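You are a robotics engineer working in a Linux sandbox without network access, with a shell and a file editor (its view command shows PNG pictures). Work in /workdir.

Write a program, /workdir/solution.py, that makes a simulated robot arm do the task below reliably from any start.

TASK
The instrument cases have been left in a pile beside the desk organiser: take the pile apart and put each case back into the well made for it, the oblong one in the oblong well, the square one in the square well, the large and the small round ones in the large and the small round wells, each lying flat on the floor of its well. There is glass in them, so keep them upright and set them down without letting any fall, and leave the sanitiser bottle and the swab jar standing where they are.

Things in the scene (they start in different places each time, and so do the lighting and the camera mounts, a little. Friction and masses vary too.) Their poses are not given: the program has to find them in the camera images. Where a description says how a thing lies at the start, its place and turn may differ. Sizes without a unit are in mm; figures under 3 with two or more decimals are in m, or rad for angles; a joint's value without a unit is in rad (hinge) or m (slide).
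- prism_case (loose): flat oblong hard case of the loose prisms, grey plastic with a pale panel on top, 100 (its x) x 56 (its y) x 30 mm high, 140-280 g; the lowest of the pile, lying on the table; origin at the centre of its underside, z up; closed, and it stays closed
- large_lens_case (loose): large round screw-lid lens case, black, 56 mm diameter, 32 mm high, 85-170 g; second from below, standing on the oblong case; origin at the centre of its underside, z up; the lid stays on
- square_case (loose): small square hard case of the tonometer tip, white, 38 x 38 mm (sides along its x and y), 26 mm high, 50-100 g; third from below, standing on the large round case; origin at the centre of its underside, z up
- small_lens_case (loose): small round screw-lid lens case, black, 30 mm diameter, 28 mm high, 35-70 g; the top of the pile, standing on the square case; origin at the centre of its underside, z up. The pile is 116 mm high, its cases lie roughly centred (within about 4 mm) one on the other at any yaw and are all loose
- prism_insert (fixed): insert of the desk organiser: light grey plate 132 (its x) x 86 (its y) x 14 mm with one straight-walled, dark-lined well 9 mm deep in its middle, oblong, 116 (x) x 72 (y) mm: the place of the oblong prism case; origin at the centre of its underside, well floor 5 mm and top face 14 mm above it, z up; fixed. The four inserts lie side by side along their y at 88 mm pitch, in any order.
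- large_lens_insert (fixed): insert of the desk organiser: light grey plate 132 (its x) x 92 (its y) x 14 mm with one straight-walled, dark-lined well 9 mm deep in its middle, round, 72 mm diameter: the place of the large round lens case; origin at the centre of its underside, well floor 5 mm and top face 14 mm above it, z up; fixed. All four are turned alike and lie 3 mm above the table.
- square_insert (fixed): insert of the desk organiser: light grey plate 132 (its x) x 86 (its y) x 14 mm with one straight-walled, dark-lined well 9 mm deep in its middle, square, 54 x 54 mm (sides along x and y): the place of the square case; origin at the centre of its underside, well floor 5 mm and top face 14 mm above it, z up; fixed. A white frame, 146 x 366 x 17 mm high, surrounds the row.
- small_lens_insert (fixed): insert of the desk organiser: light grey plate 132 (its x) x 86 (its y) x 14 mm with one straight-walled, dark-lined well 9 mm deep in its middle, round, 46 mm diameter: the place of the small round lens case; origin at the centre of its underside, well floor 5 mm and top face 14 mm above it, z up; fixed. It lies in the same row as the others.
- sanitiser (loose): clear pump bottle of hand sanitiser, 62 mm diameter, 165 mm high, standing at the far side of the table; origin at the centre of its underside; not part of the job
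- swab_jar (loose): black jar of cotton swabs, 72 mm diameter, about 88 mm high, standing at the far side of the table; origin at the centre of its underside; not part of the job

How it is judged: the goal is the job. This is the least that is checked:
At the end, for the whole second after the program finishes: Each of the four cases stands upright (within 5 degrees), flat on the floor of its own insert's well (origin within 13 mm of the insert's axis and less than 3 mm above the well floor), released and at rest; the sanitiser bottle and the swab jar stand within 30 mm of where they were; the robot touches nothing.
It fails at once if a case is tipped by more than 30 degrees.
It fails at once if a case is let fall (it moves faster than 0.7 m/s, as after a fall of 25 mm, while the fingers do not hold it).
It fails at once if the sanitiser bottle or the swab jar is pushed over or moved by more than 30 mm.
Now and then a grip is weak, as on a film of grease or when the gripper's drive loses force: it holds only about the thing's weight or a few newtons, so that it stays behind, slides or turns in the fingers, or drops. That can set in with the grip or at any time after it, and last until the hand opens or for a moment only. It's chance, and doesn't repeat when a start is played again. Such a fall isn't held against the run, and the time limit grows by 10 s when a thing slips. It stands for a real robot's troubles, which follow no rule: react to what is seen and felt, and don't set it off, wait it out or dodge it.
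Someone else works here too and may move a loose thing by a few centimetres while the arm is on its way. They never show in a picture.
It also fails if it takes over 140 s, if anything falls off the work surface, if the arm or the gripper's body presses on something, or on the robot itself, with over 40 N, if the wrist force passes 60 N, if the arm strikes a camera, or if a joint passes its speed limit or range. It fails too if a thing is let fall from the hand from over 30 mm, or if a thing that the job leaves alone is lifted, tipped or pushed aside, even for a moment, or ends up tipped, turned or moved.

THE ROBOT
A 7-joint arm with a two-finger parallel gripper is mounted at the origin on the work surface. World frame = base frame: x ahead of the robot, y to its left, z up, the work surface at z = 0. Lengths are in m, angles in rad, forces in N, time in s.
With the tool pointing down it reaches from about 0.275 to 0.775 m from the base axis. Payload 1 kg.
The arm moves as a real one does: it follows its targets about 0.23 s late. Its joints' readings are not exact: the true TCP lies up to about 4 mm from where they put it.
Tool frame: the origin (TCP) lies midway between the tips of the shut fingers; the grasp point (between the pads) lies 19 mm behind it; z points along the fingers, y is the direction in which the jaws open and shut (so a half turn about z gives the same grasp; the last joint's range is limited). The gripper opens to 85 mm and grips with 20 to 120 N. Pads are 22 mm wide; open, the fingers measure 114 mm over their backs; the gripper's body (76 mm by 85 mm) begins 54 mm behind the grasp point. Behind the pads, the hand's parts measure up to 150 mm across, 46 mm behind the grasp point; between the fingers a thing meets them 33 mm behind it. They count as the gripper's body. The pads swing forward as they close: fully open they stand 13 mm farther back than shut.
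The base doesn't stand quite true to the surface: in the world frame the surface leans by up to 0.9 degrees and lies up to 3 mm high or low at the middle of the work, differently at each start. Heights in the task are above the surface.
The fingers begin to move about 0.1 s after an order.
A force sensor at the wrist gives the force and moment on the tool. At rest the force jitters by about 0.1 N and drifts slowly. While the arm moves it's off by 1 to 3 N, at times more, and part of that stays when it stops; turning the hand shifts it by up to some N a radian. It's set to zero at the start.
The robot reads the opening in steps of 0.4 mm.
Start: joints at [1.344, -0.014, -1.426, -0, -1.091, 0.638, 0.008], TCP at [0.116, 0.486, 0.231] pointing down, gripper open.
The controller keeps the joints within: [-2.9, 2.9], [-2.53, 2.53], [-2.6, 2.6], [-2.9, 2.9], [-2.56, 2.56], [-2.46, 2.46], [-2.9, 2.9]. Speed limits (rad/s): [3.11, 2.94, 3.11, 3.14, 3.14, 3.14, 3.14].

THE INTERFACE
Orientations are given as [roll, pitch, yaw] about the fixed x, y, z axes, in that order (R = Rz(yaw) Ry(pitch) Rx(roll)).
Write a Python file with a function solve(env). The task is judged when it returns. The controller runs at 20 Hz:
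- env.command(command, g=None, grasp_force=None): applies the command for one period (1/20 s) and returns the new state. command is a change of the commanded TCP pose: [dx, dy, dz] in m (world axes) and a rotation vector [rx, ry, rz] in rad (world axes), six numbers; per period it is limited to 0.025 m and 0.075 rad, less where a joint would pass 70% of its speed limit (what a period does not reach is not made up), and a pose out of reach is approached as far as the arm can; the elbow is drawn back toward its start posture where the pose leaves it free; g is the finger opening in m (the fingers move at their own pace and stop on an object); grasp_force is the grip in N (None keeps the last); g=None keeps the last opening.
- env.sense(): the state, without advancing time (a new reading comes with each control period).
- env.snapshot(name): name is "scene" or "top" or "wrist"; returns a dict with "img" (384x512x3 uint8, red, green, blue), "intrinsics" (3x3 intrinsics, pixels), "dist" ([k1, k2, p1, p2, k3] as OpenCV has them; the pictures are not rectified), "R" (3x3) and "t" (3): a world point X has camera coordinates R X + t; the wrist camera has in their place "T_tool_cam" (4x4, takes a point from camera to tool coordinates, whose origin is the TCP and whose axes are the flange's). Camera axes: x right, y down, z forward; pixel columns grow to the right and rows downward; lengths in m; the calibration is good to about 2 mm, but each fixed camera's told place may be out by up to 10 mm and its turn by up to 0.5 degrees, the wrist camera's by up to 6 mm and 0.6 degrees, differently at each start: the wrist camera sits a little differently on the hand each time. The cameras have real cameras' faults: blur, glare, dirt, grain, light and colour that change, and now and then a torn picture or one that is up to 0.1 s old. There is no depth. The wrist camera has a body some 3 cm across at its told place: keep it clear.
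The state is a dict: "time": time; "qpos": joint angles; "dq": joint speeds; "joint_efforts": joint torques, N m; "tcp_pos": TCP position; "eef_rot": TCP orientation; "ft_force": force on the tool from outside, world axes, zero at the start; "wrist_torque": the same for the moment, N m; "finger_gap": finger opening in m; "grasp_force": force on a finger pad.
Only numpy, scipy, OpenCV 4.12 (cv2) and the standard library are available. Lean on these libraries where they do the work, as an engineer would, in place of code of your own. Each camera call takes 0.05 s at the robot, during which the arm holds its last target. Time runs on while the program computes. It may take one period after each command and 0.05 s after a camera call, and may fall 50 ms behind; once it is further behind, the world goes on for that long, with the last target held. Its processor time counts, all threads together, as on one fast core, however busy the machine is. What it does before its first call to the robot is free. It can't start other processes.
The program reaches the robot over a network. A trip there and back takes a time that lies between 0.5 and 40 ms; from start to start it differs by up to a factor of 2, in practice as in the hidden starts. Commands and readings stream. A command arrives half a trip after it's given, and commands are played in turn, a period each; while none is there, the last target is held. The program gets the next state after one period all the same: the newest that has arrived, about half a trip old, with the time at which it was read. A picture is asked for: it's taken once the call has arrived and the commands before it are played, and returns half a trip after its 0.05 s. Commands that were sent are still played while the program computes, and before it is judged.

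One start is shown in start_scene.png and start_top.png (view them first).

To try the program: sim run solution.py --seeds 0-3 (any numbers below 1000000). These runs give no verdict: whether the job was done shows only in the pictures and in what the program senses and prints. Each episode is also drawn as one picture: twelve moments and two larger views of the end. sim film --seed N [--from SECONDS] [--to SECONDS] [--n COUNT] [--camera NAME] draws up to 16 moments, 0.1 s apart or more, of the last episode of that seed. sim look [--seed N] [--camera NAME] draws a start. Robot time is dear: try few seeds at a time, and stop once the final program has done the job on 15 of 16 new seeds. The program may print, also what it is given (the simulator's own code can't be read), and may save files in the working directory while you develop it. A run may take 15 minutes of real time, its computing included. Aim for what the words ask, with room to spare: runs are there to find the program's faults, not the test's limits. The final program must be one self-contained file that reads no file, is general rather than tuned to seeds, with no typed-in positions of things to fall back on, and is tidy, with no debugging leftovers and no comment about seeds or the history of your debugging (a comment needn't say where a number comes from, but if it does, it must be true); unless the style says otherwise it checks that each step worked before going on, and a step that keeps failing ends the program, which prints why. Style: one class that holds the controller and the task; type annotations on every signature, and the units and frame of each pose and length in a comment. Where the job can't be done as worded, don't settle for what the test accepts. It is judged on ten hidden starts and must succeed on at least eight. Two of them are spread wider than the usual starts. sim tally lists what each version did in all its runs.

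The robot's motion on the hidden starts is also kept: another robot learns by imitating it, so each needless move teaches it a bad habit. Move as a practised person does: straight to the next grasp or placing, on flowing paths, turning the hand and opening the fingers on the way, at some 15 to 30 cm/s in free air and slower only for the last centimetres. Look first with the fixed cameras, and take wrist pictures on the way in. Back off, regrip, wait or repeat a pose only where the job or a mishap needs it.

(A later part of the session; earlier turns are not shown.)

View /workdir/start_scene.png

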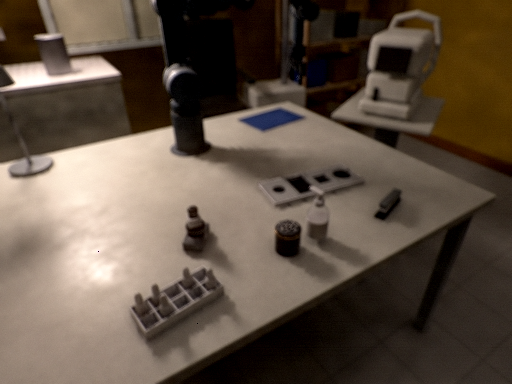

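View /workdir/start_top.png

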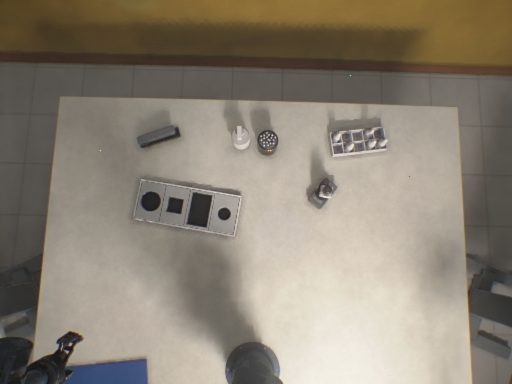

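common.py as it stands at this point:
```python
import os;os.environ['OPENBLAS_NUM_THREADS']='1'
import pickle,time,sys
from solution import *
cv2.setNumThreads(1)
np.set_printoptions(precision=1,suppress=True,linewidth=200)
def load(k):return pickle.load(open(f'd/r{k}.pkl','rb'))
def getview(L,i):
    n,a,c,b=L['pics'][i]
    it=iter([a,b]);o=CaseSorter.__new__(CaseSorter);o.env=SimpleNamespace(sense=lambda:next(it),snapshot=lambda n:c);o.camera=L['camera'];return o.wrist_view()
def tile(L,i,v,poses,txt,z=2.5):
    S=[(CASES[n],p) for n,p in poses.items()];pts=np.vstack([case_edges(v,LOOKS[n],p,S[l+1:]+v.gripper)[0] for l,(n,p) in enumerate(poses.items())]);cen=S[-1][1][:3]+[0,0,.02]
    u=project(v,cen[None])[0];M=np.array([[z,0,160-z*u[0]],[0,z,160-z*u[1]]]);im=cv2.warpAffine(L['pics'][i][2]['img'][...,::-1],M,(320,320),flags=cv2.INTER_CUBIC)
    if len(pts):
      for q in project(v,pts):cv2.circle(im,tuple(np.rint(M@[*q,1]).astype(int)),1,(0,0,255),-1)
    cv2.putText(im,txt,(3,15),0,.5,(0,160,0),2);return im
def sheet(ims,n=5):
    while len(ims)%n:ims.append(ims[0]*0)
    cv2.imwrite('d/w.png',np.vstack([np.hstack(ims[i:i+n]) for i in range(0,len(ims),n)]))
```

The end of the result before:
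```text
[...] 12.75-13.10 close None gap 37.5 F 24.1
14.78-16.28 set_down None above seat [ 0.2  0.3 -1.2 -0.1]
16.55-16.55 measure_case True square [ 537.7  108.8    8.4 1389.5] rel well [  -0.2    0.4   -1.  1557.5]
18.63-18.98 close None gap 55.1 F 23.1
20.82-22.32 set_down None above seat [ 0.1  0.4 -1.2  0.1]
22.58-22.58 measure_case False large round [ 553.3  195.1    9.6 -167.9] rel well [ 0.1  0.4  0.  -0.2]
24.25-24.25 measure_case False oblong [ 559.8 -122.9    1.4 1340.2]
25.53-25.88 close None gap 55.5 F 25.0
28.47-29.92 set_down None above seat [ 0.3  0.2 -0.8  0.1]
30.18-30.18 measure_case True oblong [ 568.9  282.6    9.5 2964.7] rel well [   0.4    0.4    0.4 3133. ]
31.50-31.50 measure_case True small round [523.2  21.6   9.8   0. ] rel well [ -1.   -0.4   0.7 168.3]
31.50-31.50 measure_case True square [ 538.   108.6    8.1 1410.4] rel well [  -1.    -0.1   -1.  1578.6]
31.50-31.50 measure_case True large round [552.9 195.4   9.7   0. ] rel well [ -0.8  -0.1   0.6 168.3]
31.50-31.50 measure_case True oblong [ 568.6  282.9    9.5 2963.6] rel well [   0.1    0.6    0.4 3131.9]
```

```bash
cd /workdir; cat > fl.py <<'E'
from common import *
ims=[]
for k in sys.argv[1:]:
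  L=load(k)
  for name,i,args,r in L['calls']:
    if name=='match_stack':sc=r[1]
    if name=='fit_stack' and (sc<MIN_SCORE+.03 or r[1]<MIN_SUPPORT+.03):ims.append(tile(L,i,getview(L,i),r[0],f'{k}:{i} {sc:.2f} {r[1]:.2f}',2))
sheet(ims[:25])
E
python3 fl.py 1 2 3 4; grep -hE "wells|_well|mount" d/r[23].txt; python3 - <<'E'
import pickle,numpy as np
np.set_printoptions(precision=1,suppress=True,linewidth=200)
L=pickle.load(open('/workdir/d/r4.pkl','rb'))
for s,c,g in L['steps']:
    if 10<s['time']<13.3:print(f"{s['time']:.2f}",s['tcp_pos']*1e3,c[:3]*1e3,s['ft_force'],round(s['finger_gap']*1e3,1),round(s['grasp_force'],1))
E
```

View /workdir/d/w.png

View /workdir/pics/film_26_4.png

```text
      fit_mount pic 0 [  77.4   17.1 -139.3] q=1.00 40ms
      fit_wells pic 2 [ 522.8 -225.8   -8.2   30.3] q=1.00 8ms
      fit_wells pic 5 [ 520.5 -264.6   -1.2   24.8] q=0.74 20ms
5.69-5.76 measure_well True [ 520.6 -264.3   -0.1   24.8]
      fit_wells pic 6 [ 521.8 -262.9    0.7   26.7] q=0.93 9ms
6.31-6.38 measure_well True [ 521.5 -263.3    0.    26.7]
      fit_wells pic 11 [515.6 -90.3  -0.9  23.4] q=0.90 5ms
12.44-12.51 measure_well True [515.7 -88.   -0.4  23.4]
      fit_wells pic 12 [516.4 -87.8   1.1  27.4] q=0.99 5ms
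13.11-13.18 measure_well True [516.5 -88.4  -0.1  27.4]
      fit_wells pic 16 [ 525.5 -362.4   -0.3   26.1] q=0.40 5ms
19.52-19.59 measure_well False [ 523.7 -352.3   -0.1   27.4]
      fit_wells pic 17 [ 523.8 -350.6    0.    25.1] q=0.81 2ms
19.79-19.86 measure_well True [ 523.9 -352.1   -0.1   25.1]
      fit_wells pic 18 [ 524.5 -350.4    2.    27.8] q=0.91 6ms
20.21-20.27 measure_well True [ 524.3 -351.7    0.1   27.8]
      fit_wells pic 23 [ 518.1 -176.6    0.9   18.9] q=0.62 5ms
27.64-27.71 measure_well True [ 518.4 -175.8    0.3   18.9]
      fit_wells pic 24 [ 519.6 -175.4    1.7   26.1] q=1.00 6ms
28.31-28.38 measure_well True [ 519.4 -175.9    0.4   26.1]
      fit_mount pic 0 [  82.1   16.6 -143.5] q=0.86 46ms
      fit_wells pic 2 [ 552.5  245.    -1.6 -164.4] q=1.00 8ms
      fit_wells pic 6 [ 549.1  296.3    5.5 -164.7] q=0.68 15ms
7.05-7.13 measure_well True [ 550.   292.6    6.4 -164.7]
      fit_wells pic 7 [ 550.4  286.9    2.7 -175.5] q=0.99 8ms
7.73-7.82 measure_well True [ 550.6  285.1    6.1 -175.5]
      fit_wells pic 12 [ 537.5  195.8    9.2 -176.1] q=0.91 4ms
13.90-13.98 measure_well True [ 536.4  197.9    7.5 -176.1]
      fit_wells pic 13 [ 536.3  194.8    7.3 -175.2] q=0.93 3ms
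14.58-14.66 measure_well True [ 536.4  195.2    7.5 -175.2]
      fit_wells pic 17 [ 521.   108.6    7.5 -175.2] q=0.00 4ms
20.50-20.57 measure_well False [ 521.   108.6    7.5 -175.2]
      fit_wells pic 18 [ 521.5  109.5    8.3 -175.3] q=0.98 6ms
20.77-20.86 measure_well True [ 521.5  108.7    7.8 -175.3]
      fit_wells pic 19 [ 521.2  108.5    5.8 -175.4] q=0.97 6ms
21.26-21.34 measure_well True [ 521.5  107.8    7.6 -175.4]
      fit_wells pic 23 [ 565.5  371.2    8.  -169.5] q=0.95 6ms
28.09-28.18 measure_well True [ 566.4  367.9    7.7 -169.5]
      fit_wells pic 24 [ 565.7  368.1   10.5 -175.3] q=1.00 4ms
28.77-28.85 measure_well True [ 565.5  369.2    8.  -175.3]
10.02 [ 559.8 -125.5   79.3] [ 0. -0.  0.] [ 2.7  4.9 -0.3] 61.9 0.0
10.07 [ 559.9 -125.7   78. ] [0. 0. 0.] [ 2.6  5.  -0.3] 61.9 0.0
10.12 [ 560.1 -125.8   77.3] [0. 0. 0.] [ 2.8  5.2 -0.1] 61.9 0.0
10.17 [ 560.4 -126.    76.9] [0. 0. 0.] [ 2.8  5.1 -0. ] 58.5 0.0
10.22 [ 560.5 -126.1   76.7] [0. 0. 0.] [2.8 5.3 0.1] 51.4 0.0
10.27 [ 560.6 -126.1   76.5] [0. 0. 0.] [ 2.7  5.3 -0. ] 43.9 0.0
10.32 [ 560.7 -126.2   76.5] [0. 0. 0.] [0.1 5.6 8.2] 37.5 21.0
10.37 [ 560.9 -126.3   76.5] [0. 0. 0.] [ 1.5  5.7 13. ] 37.5 23.8
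10.42 [ 560.9 -126.3   76.5] [0.  0.  1.7] [ 1.3  6.  11.2] 37.5 23.6
10.47 [ 560.9 -126.3   76.5] [0.  0.  3.5] [ 1.3  5.8 11.2] 37.5 23.6
10.52 [ 560.8 -126.2   76.4] [0.  0.  5.2] [3.3 5.3 1.6] 37.5 23.5
10.57 [ 560.8 -126.2   76.4] [0. 0. 7.] [2.8 5.3 0.5] 37.5 23.4
10.62 [ 560.8 -126.2   76.4] [0.  0.  8.7] [ 2.7  5.2 -0.3] 37.9 7.2
10.67 [ 559.7 -126.    76.6] [-0.3  2.8  9. ] [ 3.1  4.9 -1.2] 37.9 5.6
10.72 [ 557.4 -125.5   78.8] [-0.9  9.7  3.6] [ 2.5  4.7 -1.9] 37.9 5.2
10.77 [ 556.5 -125.3   84. ] [-1.1 11.5  2. ] [ 2.7  4.6 -1.6] 37.9 4.0
10.82 [ 557.4 -124.6   91.3] [-1.1 12.   1.2] [ 2.6  4.1 -0.8] 36.8 0.0
10.87 [ 558.8 -121.5   99. ] [-1.2 12.   0.6] [2.6 3.9 0.5] 28.9 0.0
10.92 [ 559.7 -115.3  105.7] [0.  0.  1.7] [ 2.8  4.2 -0. ] 21.0 0.0
10.97 [ 560.4 -107.   111.4] [0.  0.  3.5] [3.1 5.1 0.9] 12.8 0.0
11.02 [561.2 -98.7 116.3] [-1.3 -2.4  3.3] [3.  6.1 1.2] 4.9 0.0
11.07 [560.9 -91.9 119.7] [-3.2 -6.2  0.3] [2.7 6.7 1. ] 0.4 0.0
11.12 [559.6 -87.4 121.9] [-3.3 -6.3 -0.2] [2.3 6.1 0.6] 3.8 0.0
11.17 [557.8 -85.6 123.4] [-2.8 -5.3 -0.3] [2.6 5.9 0.4] 10.9 0.0
11.22 [555.8 -85.7 124.4] [-2.3 -4.4 -0.4] [2.5 5.8 0.3] 18.4 0.0
11.27 [553.2 -87.3 125. ] [-1.8 -3.4 -0.3] [2.7 5.8 0.4] 25.9 0.0
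11.32 [550.1 -90.4 125.3] [-1.2 -2.3 -0.2] [ 2.2  5.5 -0.3] 33.4 0.0
11.37 [547.  -94.2 125.4] [-0.3 -0.6 -0.1] [1.7 5.5 0.1] 40.9 0.0
11.42 [544.3 -98.1 125.4] [0. 0. 0.] [ 1.9  5.  -0.1] 48.4 0.0
11.47 [ 542.7 -101.6  125.3] [0. 0. 0.] [ 2.4  4.9 -0.1] 55.5 0.0
11.52 [ 541.5 -104.1  125.3] [0. 0. 0.] [ 2.4  5.1 -0.3] 61.5 0.0
11.57 [ 540.8 -105.9  125.3] [0. 0. 0.] [ 2.2  4.9 -0.2] 61.9 0.0
11.62 [ 540.3 -107.   125.3] [0. 0. 0.] [ 2.2  5.1 -0.1] 61.9 0.0
11.73 [ 539.9 -108.1  125.4] [ 0.7 -0.6 -0.9] [ 2.5  5.3 -0. ] 61.9 0.0
11.78 [ 539.9 -108.3  125.4] [ 1.5 -1.2 -1.9] [ 2.5  5.2 -0. ] 61.9 0.0
11.83 [ 539.9 -108.5  125.3] [ 2.2 -1.8 -2.8] [ 2.4  5.2 -0. ] 61.9 0.0
11.88 [ 539.9 -108.9  125.3] [ 2.9 -2.4 -3.8] [2.1 5.3 0.2] 61.9 0.0
11.93 [ 539.8 -109.4  125.2] [ 3.6 -3.  -4.9] [2.2 5.3 1. ] 61.9 0.0
11.98 [ 540.2 -110.4  123.7] [ 3.2 -2.7 -4.6] [2.2 5.4 0.9] 61.9 0.0
12.03 [ 541.7 -111.9  120.9] [ 2.6 -2.2 -4.2] [2.2 4.8 0.3] 61.9 0.0
12.08 [ 544.1 -114.   117.3] [ 1.9 -1.6 -4.3] [2.5 5.2 0.3] 61.9 0.0
12.13 [ 546.9 -116.2  113.2] [ 0.  -0.  -0.5] [2.6 5.2 0. ] 61.9 0.0
12.25 [ 552.7 -120.9  104.1] [-0.1  0.  -4.5] [ 3.2  5.6 -0.6] 61.9 0.0
12.30 [ 554.  -122.1  101.2] [-0.1  0.  -4.5] [ 2.3  4.9 -0.5] 61.9 0.0
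12.35 [ 555.2 -122.9   98.9] [-0.   0.  -4.5] [3.1 5.1 0.4] 61.9 0.0
12.40 [ 556.5 -123.5   96.9] [-0.   0.  -4.2] [2.8 4.8 0.1] 61.9 0.0
12.45 [ 558.1 -124.1   95.1] [-0.   0.  -3.1] [2.6 5.1 0. ] 61.9 0.0
12.50 [ 559.9 -124.6   93.2] [-0.   0.  -1.7] [2.7 4.8 0.6] 61.9 0.0
12.55 [ 560.8 -124.8   90.4] [-0.  0.  0.] [3.3 4.9 0.2] 61.9 0.0
12.60 [ 560.5 -124.8   86.8] [-0.  0.  0.] [2.9 5.5 0.1] 61.9 0.0
12.65 [ 559.5 -124.7   83.2] [-0.  0.  0.] [ 3.2  5.4 -0.1] 61.9 0.0
12.70 [ 558.5 -124.5   80.2] [-0.  0.  0.] [ 2.6  5.4 -0.2] 61.9 0.0
12.75 [ 557.9 -124.4   78.2] [-0.  0.  0.] [ 2.3  5.3 -0.1] 61.9 0.0
12.80 [ 557.8 -124.4   77. ] [0. 0. 0.] [ 2.7  5.  -0.2] 61.9 0.0
12.85 [ 557.9 -124.5   76.5] [0. 0. 0.] [2.7 5.1 0. ] 61.9 0.0
12.90 [ 558.1 -124.5   76.3] [0. 0. 0.] [ 2.8  5.2 -0. ] 58.5 0.0
12.95 [ 558.2 -124.6   76.2] [0. 0. 0.] [ 2.7  5.1 -0. ] 51.4 0.0
13.00 [ 558.3 -124.6   76. ] [0. 0. 0.] [2.8 5.2 0.1] 43.9 0.0
13.05 [ 558.3 -124.6   76. ] [0. 0. 0.] [-0.2  5.5  8. ] 37.5 21.0
13.10 [ 558.5 -124.7   76. ] [0. 0. 0.] [ 1.6  5.2 12.6] 37.5 24.1
13.15 [ 558.5 -124.7   76. ] [0.  0.  1.7] [ 1.5  5.3 10.8] 37.5 23.9
13.20 [ 558.5 -124.7   76. ] [0.  0.  3.5] [ 1.6  5.3 10.7] 37.5 23.8
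13.25 [ 558.5 -124.7   76. ] [0.  0.  5.2] [ 1.6  5.4 10.7] 37.5 23.8
```

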